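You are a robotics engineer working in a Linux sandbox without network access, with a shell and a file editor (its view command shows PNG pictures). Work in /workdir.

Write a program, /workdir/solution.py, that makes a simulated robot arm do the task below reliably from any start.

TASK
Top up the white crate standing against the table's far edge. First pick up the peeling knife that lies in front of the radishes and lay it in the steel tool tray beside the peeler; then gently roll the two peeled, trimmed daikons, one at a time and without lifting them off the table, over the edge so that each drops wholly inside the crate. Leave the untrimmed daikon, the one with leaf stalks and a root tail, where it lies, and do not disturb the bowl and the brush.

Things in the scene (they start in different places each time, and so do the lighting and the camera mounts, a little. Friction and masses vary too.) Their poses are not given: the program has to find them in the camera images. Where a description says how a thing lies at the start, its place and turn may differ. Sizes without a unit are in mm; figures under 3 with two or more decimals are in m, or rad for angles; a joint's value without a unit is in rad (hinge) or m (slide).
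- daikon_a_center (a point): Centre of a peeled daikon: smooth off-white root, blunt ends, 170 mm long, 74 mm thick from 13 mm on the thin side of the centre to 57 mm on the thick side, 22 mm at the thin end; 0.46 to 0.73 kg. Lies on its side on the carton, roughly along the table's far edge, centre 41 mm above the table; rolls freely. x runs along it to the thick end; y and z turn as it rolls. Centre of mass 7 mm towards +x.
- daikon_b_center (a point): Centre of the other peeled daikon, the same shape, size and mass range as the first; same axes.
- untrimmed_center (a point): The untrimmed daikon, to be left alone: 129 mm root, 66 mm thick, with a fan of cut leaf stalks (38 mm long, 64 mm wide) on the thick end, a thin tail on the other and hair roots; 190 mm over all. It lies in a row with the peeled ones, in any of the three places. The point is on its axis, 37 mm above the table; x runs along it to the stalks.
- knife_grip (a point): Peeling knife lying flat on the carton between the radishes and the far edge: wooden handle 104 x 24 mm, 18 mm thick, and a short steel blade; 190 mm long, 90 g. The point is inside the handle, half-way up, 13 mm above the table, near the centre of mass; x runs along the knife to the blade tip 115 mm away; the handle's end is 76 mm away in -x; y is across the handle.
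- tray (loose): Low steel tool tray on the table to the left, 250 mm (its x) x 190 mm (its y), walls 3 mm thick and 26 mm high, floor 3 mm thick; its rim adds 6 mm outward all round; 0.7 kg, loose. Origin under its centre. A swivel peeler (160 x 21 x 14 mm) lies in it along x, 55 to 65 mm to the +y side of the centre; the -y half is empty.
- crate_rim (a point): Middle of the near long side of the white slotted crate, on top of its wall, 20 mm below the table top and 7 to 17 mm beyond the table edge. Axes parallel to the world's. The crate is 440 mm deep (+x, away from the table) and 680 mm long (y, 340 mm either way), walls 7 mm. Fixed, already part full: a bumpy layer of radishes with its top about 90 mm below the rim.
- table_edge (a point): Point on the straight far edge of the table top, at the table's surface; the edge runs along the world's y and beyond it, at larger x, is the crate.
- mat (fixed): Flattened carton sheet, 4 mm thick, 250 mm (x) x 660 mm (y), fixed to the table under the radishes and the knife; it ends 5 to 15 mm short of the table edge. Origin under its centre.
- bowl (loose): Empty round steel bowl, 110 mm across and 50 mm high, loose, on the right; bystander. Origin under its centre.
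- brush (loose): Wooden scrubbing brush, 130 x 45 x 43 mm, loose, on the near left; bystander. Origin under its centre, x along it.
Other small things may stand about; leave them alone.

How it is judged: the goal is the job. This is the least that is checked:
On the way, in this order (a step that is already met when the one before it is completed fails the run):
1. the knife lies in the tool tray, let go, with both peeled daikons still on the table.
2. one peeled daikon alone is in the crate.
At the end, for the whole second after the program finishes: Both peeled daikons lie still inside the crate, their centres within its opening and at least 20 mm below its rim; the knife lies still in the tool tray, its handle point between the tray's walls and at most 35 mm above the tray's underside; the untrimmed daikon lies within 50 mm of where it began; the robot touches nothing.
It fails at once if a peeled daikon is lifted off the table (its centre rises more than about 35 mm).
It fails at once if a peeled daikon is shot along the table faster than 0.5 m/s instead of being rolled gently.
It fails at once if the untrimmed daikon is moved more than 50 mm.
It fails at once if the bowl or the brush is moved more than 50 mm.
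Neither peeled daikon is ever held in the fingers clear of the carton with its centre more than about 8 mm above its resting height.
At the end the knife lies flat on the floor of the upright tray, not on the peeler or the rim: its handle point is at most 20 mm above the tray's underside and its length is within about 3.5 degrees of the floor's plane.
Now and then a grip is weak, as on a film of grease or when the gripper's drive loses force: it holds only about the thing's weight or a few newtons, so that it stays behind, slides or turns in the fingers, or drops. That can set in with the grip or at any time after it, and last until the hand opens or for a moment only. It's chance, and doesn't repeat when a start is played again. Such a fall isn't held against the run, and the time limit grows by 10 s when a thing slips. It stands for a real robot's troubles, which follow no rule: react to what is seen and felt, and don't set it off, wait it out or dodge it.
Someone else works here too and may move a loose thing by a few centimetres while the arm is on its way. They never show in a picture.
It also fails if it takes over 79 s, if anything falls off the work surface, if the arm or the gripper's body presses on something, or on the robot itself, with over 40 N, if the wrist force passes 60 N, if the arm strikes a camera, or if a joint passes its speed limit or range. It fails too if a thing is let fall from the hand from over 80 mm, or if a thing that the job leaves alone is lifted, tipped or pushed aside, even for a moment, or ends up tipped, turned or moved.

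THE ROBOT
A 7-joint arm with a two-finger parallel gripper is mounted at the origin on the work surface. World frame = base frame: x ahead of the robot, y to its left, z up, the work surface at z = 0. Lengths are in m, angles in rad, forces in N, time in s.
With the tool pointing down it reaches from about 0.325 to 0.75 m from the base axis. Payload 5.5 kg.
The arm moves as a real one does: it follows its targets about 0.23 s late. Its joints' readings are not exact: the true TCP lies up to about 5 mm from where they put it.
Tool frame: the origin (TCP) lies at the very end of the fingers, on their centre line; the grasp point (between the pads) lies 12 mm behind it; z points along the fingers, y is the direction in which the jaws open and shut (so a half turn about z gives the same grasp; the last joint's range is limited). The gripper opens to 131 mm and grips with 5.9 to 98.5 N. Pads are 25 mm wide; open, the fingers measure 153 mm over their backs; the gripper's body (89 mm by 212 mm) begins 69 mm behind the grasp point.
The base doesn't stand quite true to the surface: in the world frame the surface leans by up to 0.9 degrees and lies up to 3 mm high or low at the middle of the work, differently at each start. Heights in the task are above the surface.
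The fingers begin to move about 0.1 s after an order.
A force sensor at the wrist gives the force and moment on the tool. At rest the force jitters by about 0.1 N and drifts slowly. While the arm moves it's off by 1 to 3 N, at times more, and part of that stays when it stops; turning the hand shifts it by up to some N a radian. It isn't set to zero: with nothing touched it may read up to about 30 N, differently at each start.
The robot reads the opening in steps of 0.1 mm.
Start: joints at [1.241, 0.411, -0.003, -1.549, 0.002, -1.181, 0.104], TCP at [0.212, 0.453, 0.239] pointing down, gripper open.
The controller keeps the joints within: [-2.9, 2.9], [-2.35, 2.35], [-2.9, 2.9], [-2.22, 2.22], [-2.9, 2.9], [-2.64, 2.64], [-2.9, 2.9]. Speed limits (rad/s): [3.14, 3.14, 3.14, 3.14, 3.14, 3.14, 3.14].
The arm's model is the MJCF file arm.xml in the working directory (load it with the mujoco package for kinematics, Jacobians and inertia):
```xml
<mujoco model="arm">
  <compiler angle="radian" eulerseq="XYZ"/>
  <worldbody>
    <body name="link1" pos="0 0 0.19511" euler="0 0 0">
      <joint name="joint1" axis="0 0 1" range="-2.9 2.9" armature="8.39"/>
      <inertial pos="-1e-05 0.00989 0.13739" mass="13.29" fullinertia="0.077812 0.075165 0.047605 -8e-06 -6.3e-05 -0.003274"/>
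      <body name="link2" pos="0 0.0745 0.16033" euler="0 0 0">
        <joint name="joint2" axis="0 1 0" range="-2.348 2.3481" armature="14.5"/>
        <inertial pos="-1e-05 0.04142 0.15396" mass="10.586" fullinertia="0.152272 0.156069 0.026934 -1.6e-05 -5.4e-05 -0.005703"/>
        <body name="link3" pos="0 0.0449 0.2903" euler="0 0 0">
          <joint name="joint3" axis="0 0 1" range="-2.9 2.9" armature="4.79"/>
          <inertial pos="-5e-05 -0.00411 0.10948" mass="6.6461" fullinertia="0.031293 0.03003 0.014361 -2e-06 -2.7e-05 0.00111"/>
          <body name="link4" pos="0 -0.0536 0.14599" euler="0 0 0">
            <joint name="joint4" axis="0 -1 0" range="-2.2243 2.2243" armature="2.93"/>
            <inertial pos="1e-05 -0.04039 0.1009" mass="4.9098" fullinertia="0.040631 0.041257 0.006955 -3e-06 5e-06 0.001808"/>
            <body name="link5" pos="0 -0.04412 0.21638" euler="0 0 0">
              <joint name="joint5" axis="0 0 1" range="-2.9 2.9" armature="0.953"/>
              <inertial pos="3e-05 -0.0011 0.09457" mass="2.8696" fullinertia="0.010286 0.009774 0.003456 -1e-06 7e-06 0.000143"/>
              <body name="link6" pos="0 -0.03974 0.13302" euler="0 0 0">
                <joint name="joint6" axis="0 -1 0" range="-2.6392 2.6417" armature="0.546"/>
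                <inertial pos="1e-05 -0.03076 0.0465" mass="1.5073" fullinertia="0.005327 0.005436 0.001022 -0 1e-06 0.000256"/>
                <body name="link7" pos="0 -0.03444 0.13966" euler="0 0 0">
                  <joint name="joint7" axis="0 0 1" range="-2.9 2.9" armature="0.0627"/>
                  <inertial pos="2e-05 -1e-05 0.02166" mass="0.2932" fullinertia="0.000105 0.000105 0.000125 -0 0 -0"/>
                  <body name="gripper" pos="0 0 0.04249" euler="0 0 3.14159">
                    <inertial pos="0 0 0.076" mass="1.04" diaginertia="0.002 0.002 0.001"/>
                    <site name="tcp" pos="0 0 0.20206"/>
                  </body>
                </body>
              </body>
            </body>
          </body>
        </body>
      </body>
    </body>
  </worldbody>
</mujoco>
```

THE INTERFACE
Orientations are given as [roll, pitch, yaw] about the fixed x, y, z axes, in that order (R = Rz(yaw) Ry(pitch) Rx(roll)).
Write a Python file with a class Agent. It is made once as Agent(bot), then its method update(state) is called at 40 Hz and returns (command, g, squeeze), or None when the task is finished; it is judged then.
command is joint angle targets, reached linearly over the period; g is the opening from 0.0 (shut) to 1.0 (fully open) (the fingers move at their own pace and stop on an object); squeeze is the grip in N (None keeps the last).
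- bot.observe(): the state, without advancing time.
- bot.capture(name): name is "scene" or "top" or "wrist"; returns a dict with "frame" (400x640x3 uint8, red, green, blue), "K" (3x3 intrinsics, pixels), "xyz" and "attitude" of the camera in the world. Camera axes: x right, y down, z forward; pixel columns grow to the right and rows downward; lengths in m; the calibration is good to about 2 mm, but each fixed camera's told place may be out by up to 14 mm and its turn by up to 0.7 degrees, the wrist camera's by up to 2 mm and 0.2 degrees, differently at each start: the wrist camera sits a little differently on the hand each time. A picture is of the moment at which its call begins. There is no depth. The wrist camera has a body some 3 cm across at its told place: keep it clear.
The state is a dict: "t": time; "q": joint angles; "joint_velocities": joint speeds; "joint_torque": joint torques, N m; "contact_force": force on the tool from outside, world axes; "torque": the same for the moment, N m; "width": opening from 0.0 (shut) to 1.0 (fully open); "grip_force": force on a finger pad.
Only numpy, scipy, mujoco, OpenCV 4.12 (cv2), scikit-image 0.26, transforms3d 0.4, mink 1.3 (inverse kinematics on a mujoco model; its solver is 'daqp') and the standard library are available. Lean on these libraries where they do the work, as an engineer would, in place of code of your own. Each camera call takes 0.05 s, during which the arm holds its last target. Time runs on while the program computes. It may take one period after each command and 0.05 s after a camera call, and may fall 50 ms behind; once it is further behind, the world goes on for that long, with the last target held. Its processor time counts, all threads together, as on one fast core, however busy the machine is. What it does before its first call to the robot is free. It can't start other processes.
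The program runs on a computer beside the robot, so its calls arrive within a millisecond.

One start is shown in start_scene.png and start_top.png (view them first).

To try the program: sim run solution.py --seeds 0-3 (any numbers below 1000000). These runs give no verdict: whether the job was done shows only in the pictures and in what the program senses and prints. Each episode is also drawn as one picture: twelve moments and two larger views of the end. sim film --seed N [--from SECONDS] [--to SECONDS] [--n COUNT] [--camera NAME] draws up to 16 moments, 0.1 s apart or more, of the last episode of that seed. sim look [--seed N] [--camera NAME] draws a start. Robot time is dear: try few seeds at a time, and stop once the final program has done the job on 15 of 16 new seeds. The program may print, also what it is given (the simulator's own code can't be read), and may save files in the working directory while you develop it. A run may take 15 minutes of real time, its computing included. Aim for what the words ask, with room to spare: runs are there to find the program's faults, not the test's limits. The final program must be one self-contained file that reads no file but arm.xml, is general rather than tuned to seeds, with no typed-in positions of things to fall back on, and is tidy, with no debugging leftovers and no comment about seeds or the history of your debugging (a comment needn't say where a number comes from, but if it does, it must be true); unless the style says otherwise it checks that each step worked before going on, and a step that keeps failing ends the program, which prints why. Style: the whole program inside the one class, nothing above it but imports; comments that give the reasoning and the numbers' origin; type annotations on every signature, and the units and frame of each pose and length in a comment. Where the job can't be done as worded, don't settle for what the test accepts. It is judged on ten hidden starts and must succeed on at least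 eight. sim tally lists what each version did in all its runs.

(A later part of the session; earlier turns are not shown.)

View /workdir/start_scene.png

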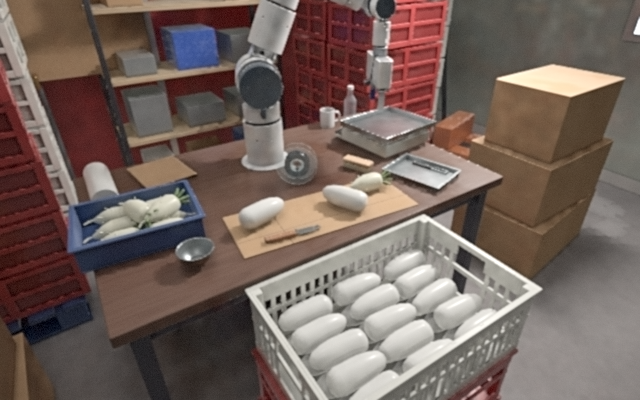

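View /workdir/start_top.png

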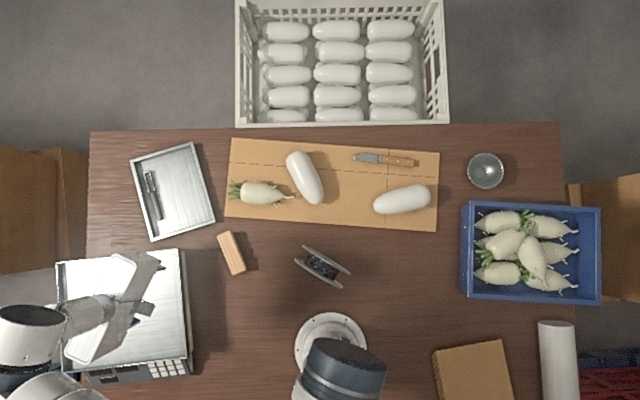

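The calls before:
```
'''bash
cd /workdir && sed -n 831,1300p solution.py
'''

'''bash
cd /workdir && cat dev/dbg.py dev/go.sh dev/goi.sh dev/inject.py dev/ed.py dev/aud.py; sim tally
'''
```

```text
                best = score.max()
                guess = np.array([*((np.unravel_index(score.argmax(), score.shape) + low) * cell + self.MAP_ORIGIN), yaw])
        pose, agreement = self._fit(view, name, guess)
        return pose if best > 0.2 and agreement > self.AGREEMENT[name.split()[-1]] else None

    def _home_ground(self, name: str, xy: np.ndarray) -> np.ndarray:
        """Which world (x, y) points a thing may lie at; the table's look-alikes are elsewhere."""
        if name == "carton":
            return np.ones(xy.shape[:-1], bool)
        depth, side = np.moveaxis(self._to_local(self.poses["carton"], xy), -1, 0)
        if name == "tray":
            return side > 0.33
        # The carton and all in front of it; a dropped knife may also be in or near the tray.
        ground = (depth > -0.15) & (np.abs(side) < 0.38)
        if name == "knife" and "tray" in self.poses:
            ground |= self._inside("tray", xy, 0.16, 0.22)
        return ground

    AGREEMENT = {"carton": 0.5, "tray": 0.5, "knife": 0.45, "untrimmed": 0.55, "daikon": 0.65}

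    def _fit(self, view: Agent.View, name: str, pose: np.ndarray) -> tuple[np.ndarray, float]:
        """Refines a pose on the edges near the thing's outline; also gives the share that agree.

        The carton lies flat and its size is known, so its perspective also gives the
        table's height and lean.
        """
        free = np.r_[pose, self.plane] if name == "carton" else pose
        # A weak pull towards the start holds whatever the visible outline leaves free.
        slack = np.array([0.02, 0.02, 0.25, 0.004, 0.010, 0.010])[:len(free)]
        for reach in (0.024,) * (name == "tray") + (0.012, 0.006, 0.003):
            found = [self._edges(view, part, free[:3], reach) for part in self.shapes[name]]
            rim, normals, edges, strong = (np.concatenate(column) for column in zip(*found))
            if strong.sum() < 15:
                return pose, 0.0

            def misfit(trial: np.ndarray) -> np.ndarray:
                if name == "carton":
                    self.plane = trial[3:]
                pixels = self._project(view.projection, self._place(trial[:3], rim))
                return np.sum((pixels - edges) * normals, axis=1)

            start = free
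            free = least_squares(lambda trial: np.r_[misfit(trial)[strong], (trial - start) / slack], start, loss="cauchy",
                                 f_scale=reach / 0.004, x_scale=slack, xtol=1e-4, max_nfev=12).x
        # Agreement is to 2 mm, or to 1.5 pixels if that is more.
        centre = self._place(free[:3], np.zeros((1, 3)))
        tolerance = max(1.5, np.linalg.norm(np.diff(
            self._project(view.projection, centre + [(0.0, 0.0, 0.0), (0.002, 0.0, 0.0)]), axis=0)))
        agrees = np.split(strong & (np.abs(misfit(free)) < tolerance), np.cumsum([len(part[0]) for part in found]))
        # The clearest part speaks for the whole: the blade is lost against the tray, and
        # the handle is faint on the carton.
        return free[:3], float(max(part.sum() / max(len(part), 25) for part in agrees))

    def _edges(self, view: Agent.View, part: Agent.Part, pose: np.ndarray, reach: float) -> tuple[np.ndarray, ...]:
        """Looks for a part's edge across its expected outline, every 3 mm and within a reach (m).

        Returns the outline's points (thing's frame, m), its outward normals and the edges
        found (pixels), and which of those are strong enough to trust.
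        """
        pixels = self._project(view.projection, self._place(pose, part.points))
        order = cv2.convexHull(pixels.astype(np.float32), clockwise=False, returnPoints=False).ravel()
        corners = part.points[np.r_[order, order[0]]]
        length = np.r_[0.0, np.cumsum(np.linalg.norm(np.diff(corners, axis=0), axis=1))]
        rim = self._resample(corners, length, np.arange(0.0, length[-1], 0.003))
        pixels = self._project(view.projection, self._place(pose, rim))
        tangents = np.roll(pixels, -1, axis=0) - np.roll(pixels, 1, axis=0)
        span = np.linalg.norm(tangents, axis=1, keepdims=True) + 1e-9
        normals = tangents[:, ::-1] * (1, -1) / span
        count = int(2 * np.clip(reach * np.median(span) / 0.006, 3.0, 20.0))
        offsets = 0.5 * np.arange(-count, count + 1)
        probes = pixels[:, None] + offsets[:, None] * normals[:, None]
        visible = self._sample(view.seen, probes).min(axis=1) > 0.99
        fall = -ndimage.gaussian_filter1d(self._sample(view.features[part.colour], probes), 1.5, order=1) / 0.5
        edges = probes[np.arange(len(rim)), fall.argmax(axis=1)]
        strong = fall.max(axis=1) > 0.008  # per pixel; about twice the noise
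        return rim[visible], normals[visible], edges[visible], strong[visible]

    def _find_crate(self, view: Agent.View) -> bool:
        """Finds the table's far edge and the white rim that runs just beyond it."""
        x = self.MAP_ORIGIN[0] + self.CELL * np.arange(self.MAP_SHAPE[0])
        y = self.MAP_ORIGIN[1] + self.CELL * np.arange(self.MAP_SHAPE[1])
        carton = self.poses["carton"]
        # The brown of table and carton ends at the edge; floor and crate are grey. Unlike a
        # daikon's side, that step runs the whole way across, hence the lower quartile.
        grey = self._overhead(view, view.features["steel"], 0.0)[:, np.abs(y - carton[1]) < 0.3]
        step = np.percentile(ndimage.gaussian_filter1d(grey, 2.0, axis=0, order=1), 25, axis=1)
        step[x < carton[0] + 0.11] = 0.0
        edge_x = x[np.argmax(step)]
        band = (x > edge_x + 0.008) & (x < edge_x + 0.018)
        rim = self._overhead(view, np.log(view.brightness + 12.0), -0.020)[band].mean(axis=0)
        # The rim's two ends are steps of brightness one crate length (with its lip) apart.
        rise = np.correlate(rim, np.r_[-np.ones(8), np.ones(8)] / 8.0, "same")
        length = round(2 * (self.CRATE_HALF_LENGTH + 0.012) / self.CELL)
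        rise_near, fall_near = ndimage.maximum_filter1d(rise, 9), ndimage.maximum_filter1d(-rise, 9)
        ends = np.minimum(rise_near[:-length], fall_near[length:])
        if step.max() < 0.01 or ends.max() < 0.1:
            return False
        self.edge_x = float(edge_x)
        self.crate_y = float(y[np.flatnonzero(ends == ends.max())].mean() + length * self.CELL / 2.0)
        return True

    def _crate_pictures(self) -> list[np.ndarray]:
        """The inside of the crate from both fixed cameras, as log brightness on 2 mm cells.

        Rows run along world x from 30 mm past the edge, columns along world y from 310 mm
        short of the crate's middle, at the height of a daikon lying on the others.
        """
        to_world = np.array([[0.0, self.CELL, self.edge_x + 0.03], [self.CELL, 0.0, self.crate_y - 0.31],
                             [0.0, 0.0, -0.06], [0.0, 0.0, 1.0]])
        pictures = []
        for camera in ("top", "scene"):
            shot = self.bot.capture(camera)
            log = np.log(cv2.GaussianBlur(shot["frame"].mean(axis=2, dtype=np.float32), (0, 0), 1.0) + 12.0)
            pictures.append(cv2.warpPerspective(log, self._projection(shot) @ to_world, (310, 200),
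                                                flags=cv2.INTER_LINEAR | cv2.WARP_INVERSE_MAP))
        return pictures

    def _crate_change(self, before: list[np.ndarray], after: list[np.ndarray]) -> np.ndarray:
        """World (x, y) of the cells of the largest patch in the crate that has changed.

        The arm hides one corner from the top camera and the scene camera misses another,
        so the two are taken together.
        """
        changed = np.zeros(before[0].shape, bool)
        for old, new in zip(before, after):
            difference = new - old - np.median(new - old)  # the exposure may have changed
            changed |= ndimage.binary_opening(np.abs(difference) > 0.07, iterations=2)
        patches, _ = ndimage.label(ndimage.binary_dilation(changed, iterations=8))
        largest = np.bincount(patches[changed], minlength=1).argmax()
        return np.argwhere(changed & (patches == largest)) * self.CELL + (self.edge_x + 0.03, self.crate_y - 0.31)

    def _map_clutter(self, view: Agent.View) -> None:
        """Maps whatever else stands on the table: bowl, brush, boxes and strangers."""
        known = np.any([self._silhouette(view, name, 5) for name in self.poses if name != "carton"], axis=0)
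        on_carton = self._silhouette(view, "carton", 4)
        lit = view.brightness > 0.75 * np.median(view.brightness[on_carton]) if on_carton.any() else False
        wood = view.masks["carton"] & ~on_carton & lit
        foreign = (view.masks["steel"] | wood) & ~known & view.seen
        height = 0.02  # about half that of the bowl and the brush
        seen = self._overhead(view, view.seen, height) > 0.99
        depth, side = np.moveaxis(self._to_local(self.poses["carton"], self.cells), -1, 0)
        # The bare strip in front of the carton is left out: glare on it would pass for steel.
        lanes = (depth > 0.12) & (np.abs(side) < 0.33)
        # The blue box is higher than the gripper's body rides, and so may be anything
        # between the carton and the robot but the wooden brush.
        behind = (depth < -0.15) & (np.abs(side) < 0.25)
        solid = (self._overhead(view, foreign, height) > 0.5) & ~lanes
        tall = solid & ((self._overhead(view, view.masks["blue"], height) > 0.5)
                        | (behind & (self._overhead(view, wood, height) < 0.5)))
        for layer, found in ((self.clutter, solid), (self.tall, tall)):
            # Anything under 14 mm across is a fringe of something known.
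            layer[seen] = cv2.morphologyEx(found.astype(np.uint8), cv2.MORPH_OPEN, np.ones((7, 7), np.uint8))[seen]
        self.body_room = self._signed_distance(self.tall) * self.CELL

    def _share_in_view(self, view: Agent.View, name: str) -> float:
        own = np.vstack([part.points * (scale, scale, 1.0) for part in self.shapes[name] for scale in (0.3, 0.6, 1.0)])
        points = self._place(self.poses[name], own)
        return float(np.mean(self._sample(view.seen, self._project(view.projection, points))))

    def _silhouette(self, view: Agent.View, name: str, margin: int) -> np.ndarray:
        """The pixels that a thing covers, widened by a margin in pixels."""
        covered = np.zeros(view.seen.shape, np.uint8)
        for part in self.shapes[name]:
            self._paint(covered, view.projection, self._place(self.poses[name], part.points), margin)
        return covered > 0

    def _paint(self, image: np.ndarray, projection: np.ndarray, points: np.ndarray, margin: int) -> None:
        """Fills the picture of the convex hull of world points (m), widened by a margin in pixels."""
        hull = cv2.convexHull(np.round(self._project(projection, points)).astype(np.int32))
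        cv2.fillConvexPoly(image, hull, 1)
        cv2.polylines(image, [hull], True, 1, 2 * margin)

    def _overhead(self, view: Agent.View, image: np.ndarray, height: float) -> np.ndarray:
        """An image redrawn on the map, taking all that it shows to lie at one height."""
        return cv2.warpPerspective(image.astype(np.float32), self._homography(view.projection, height),
                                   self.MAP_SHAPE[::-1], flags=cv2.INTER_LINEAR | cv2.WARP_INVERSE_MAP)

    def _homography(self, projection: np.ndarray, height: float) -> np.ndarray:
        """From a map cell (column, row) at some height to a pixel."""
        x, y = self.MAP_ORIGIN
        z = self._seen_z(np.array(self.MAP_ORIGIN), height)
        return projection @ np.array([[0.0, self.CELL, x], [self.CELL, 0.0, y],
                                      [self.CELL * self.plane[2], self.CELL * self.plane[1], z], [0.0, 0.0, 1.0]])

    @staticmethod
    def _projection(shot: dict[str, Any]) -> np.ndarray:
        to_camera = Rotation.from_euler("xyz", shot["attitude"]).as_matrix().T
        return np.asarray(shot["K"]) @ np.c_[to_camera, -to_camera @ shot["xyz"]]

    @staticmethod
    def _project(projection: np.ndarray, points: np.ndarray) -> np.ndarray:
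        """Pixels (column, row) of world points (m)."""
        rays = points @ projection[:, :3].T + projection[:, 3]
        return rays[:, :2] / np.maximum(rays[:, 2:], 0.01)

    @staticmethod
    def _sample(image: np.ndarray, pixels: np.ndarray) -> np.ndarray:
        """An image's values at (column, row) positions; zero outside it."""
        return ndimage.map_coordinates(image, np.moveaxis(pixels, -1, 0)[::-1], output=float, order=1)

    @staticmethod
    def _signed_distance(mask: np.ndarray) -> np.ndarray:
        """Distance in cells to a mask's border: positive outside, negative inside."""
        outside, inside = (cv2.distanceTransform(side.astype(np.uint8), cv2.DIST_L2, 5) for side in (~mask, mask))
        return np.clip(np.where(mask, 0.5 - inside, outside - 0.5), -500.0, 500.0)

    # ------------------------------------------------------------------ moving

    def _hover(self, name: str, choose: Callable[[], tuple[np.ndarray, float]], height: float = HOVER,
               abort: Callable[[], bool] | None = None) -> Generator[None, None, np.ndarray | None]:
        """Looks at a thing from above a chosen hand (x, y, yaw), and chooses again until the choice stands.

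        Returns the last choice, or None if the thing is not seen or the move was aborted.
        """
        previous = None
        for _ in range(4):
            target, self.opening = choose()
            if previous is not None and np.all(np.abs(target - previous) < (0.012, 0.012, 0.15)):
                return target
            previous = target
            # From here the camera sees from 45 mm behind the TCP to 160 mm ahead of it, so
            # the hand stands back to have the whole thing in view.
            ahead = self._to_local(target, self.poses[name][:2])[0]
            xy = self._to_world(target, (np.clip(ahead - 0.06, -0.07, 0.0) * (self.held is None), 0.0))
            yield from self._rise()
            if not (yield from self._move(np.array([*xy, self._z(xy, height), target[2]]), abort)):
                return None
            yield from self._settle(0.004)
            if not self._look(name):
                return None
        return None

    def _lower(self, target: np.ndarray, z: float,
               abort: Callable[[], bool] | None = None) -> Generator[None, None, bool]:
        """Goes straight down to a world z at a hand (x, y, yaw); False if something is in the way."""
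        force = self._force()
        yield from self._move(np.array([*target[:2], self.hand[2], target[2]]))
        yield from self._settle(0.008)
        # The wrist sensor is off by up to 3 N in motion; 7 N is a real contact.
        clear = yield from self._move(np.array([*target[:2], z, target[2]]), slowness=1.5, abort=lambda: bool(
            self._force()[2] - force[2] > 7.0 or (abort is not None and abort())))
        if clear:
            yield from self._settle(0.003)
        return clear

    def _touch_down(self, target: np.ndarray, expected: float,
                    abort: Callable[[], bool] | None = None) -> Generator[None, None, float | None]:
        """Goes down at a hand (x, y, yaw) until it touches; returns the TCP's world z there."""
        if not (yield from self._lower(target, expected + 0.007, abort)):
            return None
        force = self._force()
        # At 12 mm/s the arm's lag carries the force to about 15 N before the retreat takes hold.
        while self.hand[2] > expected - 0.014:
            if self._force()[2] - force[2] > 3.0:
                return float(self._measured_hand()[2])
            self._aim(self.hand - (0.0, 0.0, 0.012 * self.PERIOD, 0.0))
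            yield
        return None

    def _back_off(self, felt: float) -> Generator[None, None, None]:
        """Brings the fingertips 3 mm off a surface that they touch at a world z."""
        # The joints stick until the target is some 5 mm away, so it first overshoots.
        self._aim(np.array([*self.hand[:2], felt + 0.009, self.hand[3]]))
        for _ in range(20):
            if self._measured_hand()[2] > felt + 0.0005:
                break
            yield
        self._aim(np.array([*self.hand[:2], felt + 0.003, self.hand[3]]))
        yield from self._wait(0.35)

    def _release(self, opening: float, height: float = HOVER) -> Generator[None, None, None]:
        """Opens the fingers and takes them straight up to a height."""
        self.opening = opening
        yield from self._wait(0.35)
        yield from self._rise(height)

    def _rise(self, height: float = HOVER) -> Generator[None, None, None]:
        z = float(self._z(self.hand[:2], height))
        if self.hand[2] < z - 0.005:
            # A brisk start would throw the fingers some 5 mm sideways, among the things.
            yield from self._move(np.array([*self.hand[:2], z, self.hand[3]]), slowness=1.5)

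    def _move(self, goal: np.ndarray, abort: Callable[[], bool] | None = None,
              slowness: float = 1.0) -> Generator[None, None, bool]:
        """Moves the hand in a straight line, with least jerk; False if aborted."""
        start = self.hand.copy()
        distance = np.linalg.norm(goal[:3] - start[:3])
        swing = np.arctan2(goal[1], goal[0]) - np.arctan2(start[1], start[0])
        twist = max(abs(goal[3] - start[3] - swing), abs(goal[3] - start[3]))
        # A least-jerk move peaks at 1.875 times its mean speed and at 5.77 d / T^2. Limits:
        # 0.6 m/s and 1.6 m/s^2 for the TCP, 2.3 rad/s and 10 rad/s^2 for the last joint.
        duration = slowness * max(1.875 * distance / 0.6, np.sqrt(5.77 * distance / 1.6),
                                  1.875 * twist / 2.3, np.sqrt(5.77 * twist / 10.0))
        u = np.linspace(0.0, 1.0, int(duration / self.PERIOD) + 2)[1:, None]
        return (yield from self._send(start + (goal - start) * u ** 3 * (10 - 15 * u + 6 * u ** 2), abort))

    def _slide(self, path: np.ndarray, free_force: np.ndarray,
               abort: Callable[[], bool]) -> Generator[None, None, bool]:
        """Takes a gripped thing along a path of poses at 0.07 m/s, leaving it resting on the table.

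        The arm is stiff and its joints stick, so at a fixed height it bears down with tens
        of newtons. Its height therefore gives way until it presses with about 3 N, which is
        the sensor's error in motion: the fingers then carry none of the thing's weight.
        """
        xy = self._to_world(path, self._to_local(path[0], self.hand[:2]))
        hands = np.c_[xy, self.hand[2] + self._z(xy, 0.0) - self._z(self.hand[:2], 0.0),
                      self.hand[3] + path[:, 2] - path[0, 2]]
        steps = np.diff(hands, axis=0) * (1.0, 1.0, 1.0, self.SHIFT_STEP / self.TURN_STEP)
        give = 0.0
        for hand in self._timed(hands, np.r_[0.0, np.cumsum(np.linalg.norm(steps, axis=1))] / 0.07):
            excess = self._force()[2] - free_force[2] - 3.0
            give = np.clip(give + 0.0003 * excess * self.PERIOD, -0.001, 0.0025)  # 0.3 mm/s per N
            if not (yield from self._send([hand + (0.0, 0.0, give, 0.0)], abort)):
                return False
        return True

    def _timed(self, hands: np.ndarray, times: np.ndarray) -> np.ndarray:
        """One hand pose per period, passing the given ones at their times and easing in and out."""
        clock = np.clip(np.arange(-0.1, times[-1] + 0.15, self.PERIOD), 0.0, times[-1])
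        return self._resample(hands, times, ndimage.uniform_filter1d(clock, 9, mode="nearest"))

    def _send(self, hands: np.ndarray, abort: Callable[[], bool] | None) -> Generator[None, None, bool]:
        """Commands one hand pose per period. On abort the arm is held where it actually is."""
        for hand in hands:
            if abort is not None and abort():
                self._aim(self._measured_hand())
                yield
                return False
            self._aim(hand)
            yield
        return True

    def _aim(self, hand: np.ndarray) -> None:
        """Sets the joint targets for a hand pose."""
        self.hand = np.array(hand, float)
        self.tcp_task.set_target(mink.SE3.from_rotation_and_translation(
            mink.SO3.from_rpy_radians(np.pi, 0.0, self.hand[3]), self.hand[:3]))
        for _ in range(2):
            self.ik.integrate_inplace(mink.solve_ik(self.ik, [self.tcp_task, self.elbow_task], 1.0, "daqp",
                                                    damping=1e-6, limits=self.ik_limits), 1.0)
        step = self.ik.q - self.command
        self.command = self.command + step / max(1.0, np.abs(step).max() / (self.JOINT_SPEED * self.PERIOD))

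    def _settle(self, tolerance: float = 0.002) -> Generator[None, None, None]:
        """Waits, 0.8 s at most, for the lagging arm to come within a tolerance (m) of its target."""
        for _ in range(32):
            error = self._measured_hand() - self.hand
            if np.linalg.norm(error[:3]) < tolerance and abs(error[3]) < 5.0 * tolerance:
                return
            yield

    def _wait(self, duration: float) -> Generator[None, None, None]:
        for _ in range(round(duration / self.PERIOD)):
            yield

    def _close(self, squeeze: float) -> Generator[None, None, None]:
        """Shuts the fingers and waits until they have stopped."""
        self.opening, self.squeeze = 0.0, squeeze
        yield from self._wait(0.2)  # they start 0.1 s late
        for _ in range(12):
            before = self._width()
            yield from self._wait(0.1)
            if abs(self._width() - before) < 0.0005:
                return

    def _width(self) -> float:
        """Measured opening (m)."""
        return float(self.state["width"]) * self.MAX_OPENING

    def _force(self) -> np.ndarray:
        """Wrist force (N, world axes). It has an unknown offset, so only its changes mean anything."""
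        return np.array(self.state["contact_force"])

    def _forward(self, q: np.ndarray) -> tuple[np.ndarray, np.ndarray]:
        """The TCP's world position (m) and rotation matrix at these joint angles."""
        self.data.qpos[:] = q
        mujoco.mj_kinematics(self.model, self.data)
        tcp = self.data.site("tcp")
        return tcp.xpos.copy(), tcp.xmat.reshape(3, 3).copy()

    def _in_hand(self, held: np.ndarray) -> np.ndarray:
        """Pose of a thing, given its pose in the frame of the hand's (x, y, yaw)."""
        hand = self._measured_hand()[[0, 1, 3]]
        return np.array([*self._to_world(hand, held[:2]), hand[2] + held[2]])

    def _measured_hand(self) -> np.ndarray:
        position, rotation = self._forward(self.state["q"])
        yaw = np.arctan2(rotation[1, 0], rotation[0, 0])
        # Of the equivalent yaws, the one that the first and last joints really amount to.
        rough = self.state["q"][0] - self.state["q"][6]
        return np.array([*position, rough + self._wrap(yaw - rough)])

    # ------------------------------------------------------------------ geometry

    def _seen_z(self, xy: np.ndarray, height: float | np.ndarray) -> np.ndarray:
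        """World z (m) at a height above the table at world (x, y), as the camera has it."""
        return self.plane[0] + (xy - np.array([0.5, 0.0])) @ self.plane[1:] + height

    def _z(self, xy: np.ndarray, height: float | np.ndarray) -> np.ndarray:
        """The same for the fingertips, corrected by what they have felt."""
        return self._seen_z(xy, height) + self.touch_offset

    def _place(self, pose: np.ndarray, points: np.ndarray) -> np.ndarray:
        """World points (m) of a thing's own points (x, y, height)."""
        xy = self._to_world(pose, points[:, :2])
        return np.column_stack([xy, self._seen_z(xy, points[:, 2])])

    def _inside(self, name: str, xy: np.ndarray, half_x: float, half_y: float) -> np.ndarray:
        """Whether world (x, y) points lie in a rectangle centred on a thing."""
        return np.all(np.abs(self._to_local(self.poses[name], xy)) < (half_x, half_y), axis=-1)

    @staticmethod
    def _to_world(pose: np.ndarray, xy: np.ndarray | tuple[float, float]) -> np.ndarray:
        """World (x, y) of points in a pose's frame; either argument may be an array of them."""
        x, y = np.moveaxis(np.asarray(xy), -1, 0)
        cos, sin = np.cos(pose[..., 2]), np.sin(pose[..., 2])
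        return pose[..., :2] + np.stack([cos * x - sin * y, sin * x + cos * y], -1)

    @staticmethod
    def _to_local(pose: np.ndarray, xy: np.ndarray) -> np.ndarray:
        """World (x, y) points in a pose's frame."""
        cos, sin = np.cos(pose[2]), np.sin(pose[2])
        return (xy - pose[:2]) @ np.array([[cos, -sin], [sin, cos]])

    @staticmethod
    def _wrap(angle: float) -> float:
        return (angle + np.pi) % (2 * np.pi) - np.pi

    @staticmethod
    def _resample(rows: np.ndarray, at: np.ndarray, wanted: np.ndarray) -> np.ndarray:
        return np.column_stack([np.interp(wanted, at, column) for column in rows.T])

    @staticmethod
    def _box(x0: float, x1: float, y0: float, y1: float, z0: float, z1: float) -> np.ndarray:
        """A box's eight corners (m), the first four going round its bottom."""
        return np.array([(x, y, z) for z in (z0, z1) for x, y in ((x0, y0), (x1, y0), (x1, y1), (x0, y1))])

    @staticmethod
    def _lathe(profile: tuple[tuple[float, float], ...], height: float) -> np.ndarray:
        """Points (m) on a round body whose axis runs along x at some height."""
        angles = np.linspace(0.0, 2 * np.pi, 24, endpoint=False)
        return np.array([(x, r * np.cos(a), height + r * np.sin(a)) for x, r in profile for a in angles])
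```

```text

import pickle as _pk, time as _tm
_Real = Agent
class _Bot:
    def __init__(s,b): s.b=b; s.shots=[]
    def observe(s): return s.b.observe()
    def capture(s,n):
        st=s.b.observe(); c=s.b.capture(n); s.shots.append(dict(c,name=n,state=st)); return c
class Agent(_Real):
    def __init__(s,bot):
        s.rec=_Bot(bot); s.log=[]; s.msgs=[]; s.nshot=0; s.notes=[]
        super().__init__(s.rec)
        s.rec.capture('top')
    def _crate_change(s,a,b):
        r=super()._crate_change(a,b); return r
    def _say(s,t): s.msgs.append((s.state['t'],t)); super()._say(t)
    def _touch_down(s,target,expected,*a,**k):
        r=yield from super()._touch_down(target,expected,*a,**k)
        print(f"   touch {None if r is None else round((r-expected)*1e3,1)} mm, plane {np.round(s.plane*1e3,1)} edge {s.edge_x:.3f} crate {s.crate_y:.3f}"); return r
    def _fit(s,view,name,pose):
        r=super()._fit(view,name,pose); s.notes.append((len(s.rec.shots)-1,name,r[0],r[1])); return r
    def _turn(s,name,grip):
        p=s.poses[name].copy(); t=s.state['t']; yield from super()._turn(name,grip)
        d=s.poses[name]-p; print(f"   turn {t:.1f}-{s.state['t']:.1f} dx {d[0]*1e3:.0f} dy {d[1]*1e3:.0f} dyaw {np.degrees(d[2]):.0f}")
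    def _slide(s,path,ff,*a):
        i=len(s.log); r=yield from super()._slide(path,ff,*a); L=np.array(s.log[i:])
        dz=L[:,7]-s._z(L[:,5:7],0); dz-=dz[0]
        print(f"   slide dz {dz.min()*1e3:.1f}..{dz.max()*1e3:.1f} mm  Fz {(L[:,11]-ff[2]).min():.1f}..{(L[:,11]-ff[2]).max():.1f}"); return r
    def _look(s,t):
        b=dict(s.poses); r=super()._look(t)
        for n in b:
            d=s.poses[n]-b[n]
            if np.hypot(*d[:2])>.011 or abs(d[2])>.12: print(f"   {s.state['t']:.1f} moved {n} {np.round(d*[1e3,1e3,57.3])}")
        if t=='knife' and s._knife_in_tray(): print('   knife in tray at',np.round(s._to_local(s.poses['tray'],s.poses['knife'][:2])*1e3))
        return r
    def update(s,st):
        try: r=super().update(st)
        except Exception:
            import traceback; traceback.print_exc(); r=None
        for sh in s.rec.shots[s.nshot:]:
            sh.update(poses={k:v.copy() for k,v in s.poses.items()},plane=s.plane.copy(),clutter=np.packbits(s.clutter),tall=np.packbits(s.tall),edge=s.edge_x,crate=s.crate_y,chroma=s.carton_chroma)
        s.nshot=len(s.rec.shots)
        s.log.append(np.r_[st['t'],s.hand,s._measured_hand(),st['contact_force'],st['width']*.131,st['grip_force']])
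        if r is None:
            tag='%d'%(_tm.time_ns()//1000); print('   dump',tag)
            _pk.dump(dict(shots=s.rec.shots,log=np.array(s.log),msgs=s.msgs,notes=s.notes),open(f'dev/r_{tag}.pkl','wb'))
        return r
#!/bin/bash
cd /workdir; cat solution.py dev/dbg.py > dev/run.py; sim run dev/run.py --seeds $1 | tee dev/last.txt
python - <<'P'
import re,os
seed=None
for l in open('dev/last.txt'):
    m=re.match(r'seed (\d+):',l)
    if m: seed=m[1]
    m=re.search(r'dump (\d+)',l)
    if m: os.rename(f'dev/r_{m[1]}.pkl',f'dev/s{seed}.pkl')
P
#!/bin/bash
cd /workdir; cat solution.py dev/dbg.py dev/inject.py > dev/run.py; sim run dev/run.py --seeds $1 | tee dev/last.txt
python - <<'P'
import re,os
seed=None
for l in open('dev/last.txt'):
    m=re.match(r'seed (\d+):',l)
    if m: seed=m[1]
    m=re.search(r'dump (\d+)',l)
    if m: os.rename(f'dev/r_{m[1]}.pkl',f'dev/s{seed}.pkl')
P

_Dbg = Agent
class Agent(_Dbg):
    def __init__(s,bot):
        super().__init__(bot); s.dropped=False; s.until=0; s.rng=np.random.default_rng(1)
    def _survey(s,*a,**k):
        yield from super()._survey(*a,**k)
        if s.state['t']<4:
            for n in s.poses:
                if n in('tray','first daikon','second daikon') and s.state['t']>4 or n in ('knife','tray') and s.state['t']<4:
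                    t=s.rng.uniform(0,6.28); s.poses[n]=s.poses[n]+(.035*np.cos(t),.035*np.sin(t),.15)
    def update(s,st):
        r=super().update(st)
        if r is None: return r
        if s.held is not None and not s.dropped:
            k=int(round(abs(s.crate_y)*500))%3
            y=(.27,.30,s.poses['tray'][1]-.05)[k]
            if s._measured_hand()[1]>y and s._measured_hand()[2]>.1: s.dropped=True; s.until=st['t']+.25; print('   inject drop',k,s._measured_hand())
        return (r[0],.215,r[2]) if st['t']<s.until else r
s=open('solution.py').read()
def rep(a,b):
    global s
    assert s.count(a)==1,(s.count(a),a)
    s=s.replace(a,b)
def between(a,b,new):
    global s
    i=s.index(a);j=s.index(b,i);s=s[:i]+new+s[j:]
def save(): open('solution.py','w').write(s)
import sys;sys.path.insert(0,'dev')
from off import *
from scipy import ndimage
o=[]
for sd in sys.argv[1].split(','):
    D=pickle.load(open(f'dev/s{sd}.pkl','rb'));S=D['shots'];L=D['log']
    W=[s for s in S if s['name']=='wrist' and s['xyz'][2]>.55];T=[s for s in S if s['name']=='top']
    f,l=W[1],W[-1]
    sc=np.array([1e3,1e3,57.3])
    d={n:np.round((l['poses'][n]-f['poses'][n])*sc,1) for n in('untrimmed','tray') if n in l['poses'] and n in f['poses']}
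    F=np.linalg.norm(L[:,9:12]-np.median(L[:,9:12],0),axis=1);lab,n=ndimage.label(F>14)
    pk=[(round(float(L[lab==i,0][0]),1),int(F[lab==i].max())) for i in range(1,n+1)]
    a=Agent(Bot(f));kn=a._to_local(l['poses']['tray'],l['poses']['knife'][:2])*1e3 if 'knife' in l['poses'] else None
    print(sd,'T %.1f'%L[-1,0],d,'knife',kn,'peaks',pk)
    g=lambda s:cv2.GaussianBlur(s['frame'],(0,0),.8).astype(np.float32)
    A,B=g(f),g(l)
    _,M=cv2.findTransformECC(A[:220].mean(2),B[:220].mean(2),np.eye(2,3,dtype=np.float32),cv2.MOTION_TRANSLATION)
    B=cv2.warpAffine(B,M,(640,400),flags=cv2.INTER_LINEAR|cv2.WARP_INVERSE_MAP)
    df=np.uint8(np.clip(128+2*(B*np.median(A/(B+1))-A),0,255))[:280,:,::-1]
    cr=cv2.resize(T[-1]['frame'][:140,190:510,::-1],(640,280),interpolation=cv2.INTER_CUBIC)
    im=np.hstack([l['frame'][:280,:,::-1],df,cr]);cv2.putText(im,sd,(5,25),0,.9,(0,255,255),2);o.append(im)
cv2.imwrite('m0.png',np.vstack(o))
version 1, dev/probe0.py: 1 runs, on seeds 7; peak wrist force 0 N, highest fall 0 mm, largest shift of a thing to be left alone 0 mm
version 2, dev/probe1.py: 3 runs, on seeds 7,9-10; peak wrist force 2 N, highest fall 0 mm, largest shift of a thing to be left alone 0 mm
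version 3, dev/probe2.py: 1 runs, on seeds 9; peak wrist force 17 N, highest fall 66 mm, largest shift of a thing to be left alone 0 mm
version 4, dev/probe3.py: 1 runs, on seeds 9; peak wrist force 4 N, highest fall 0 mm, largest shift of a thing to be left alone 0 mm
version 5, dev/run.py: 1 runs, on seeds 9; peak wrist force 14 N, highest fall 0 mm, largest shift of a thing to be left alone 1 mm
version 6, dev/run.py: 1 runs, on seeds 9; peak wrist force 35 N, highest fall 74 mm, largest shift of a thing to be left alone 1 mm
version 7, dev/run.py: 3 runs, on seeds 7,9-10; peak wrist force 26 N, highest fall 68 mm, largest shift of a thing to be left alone 27 mm
version 8, dev/run.py: 4 runs, on seeds 10,14,49,52; peak wrist force 21 N, highest fall 69 mm, largest shift of a thing to be left alone 3 mm
version 9, dev/run.py: 4 runs, on seeds 12-13,19,49; peak wrist force 24 N, highest fall 77 mm, largest shift of a thing to be left alone 0 mm
version 10, dev/run.py: 4 runs, on seeds 3,9,14,19; peak wrist force 22 N, highest fall 105 mm, largest shift of a thing to be left alone 0 mm
version 11, dev/run.py: 3 runs, on seeds 3,9,14; peak wrist force 22 N, highest fall 96 mm, largest shift of a thing to be left alone 11 mm
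The program as it stands hasn't run.
```

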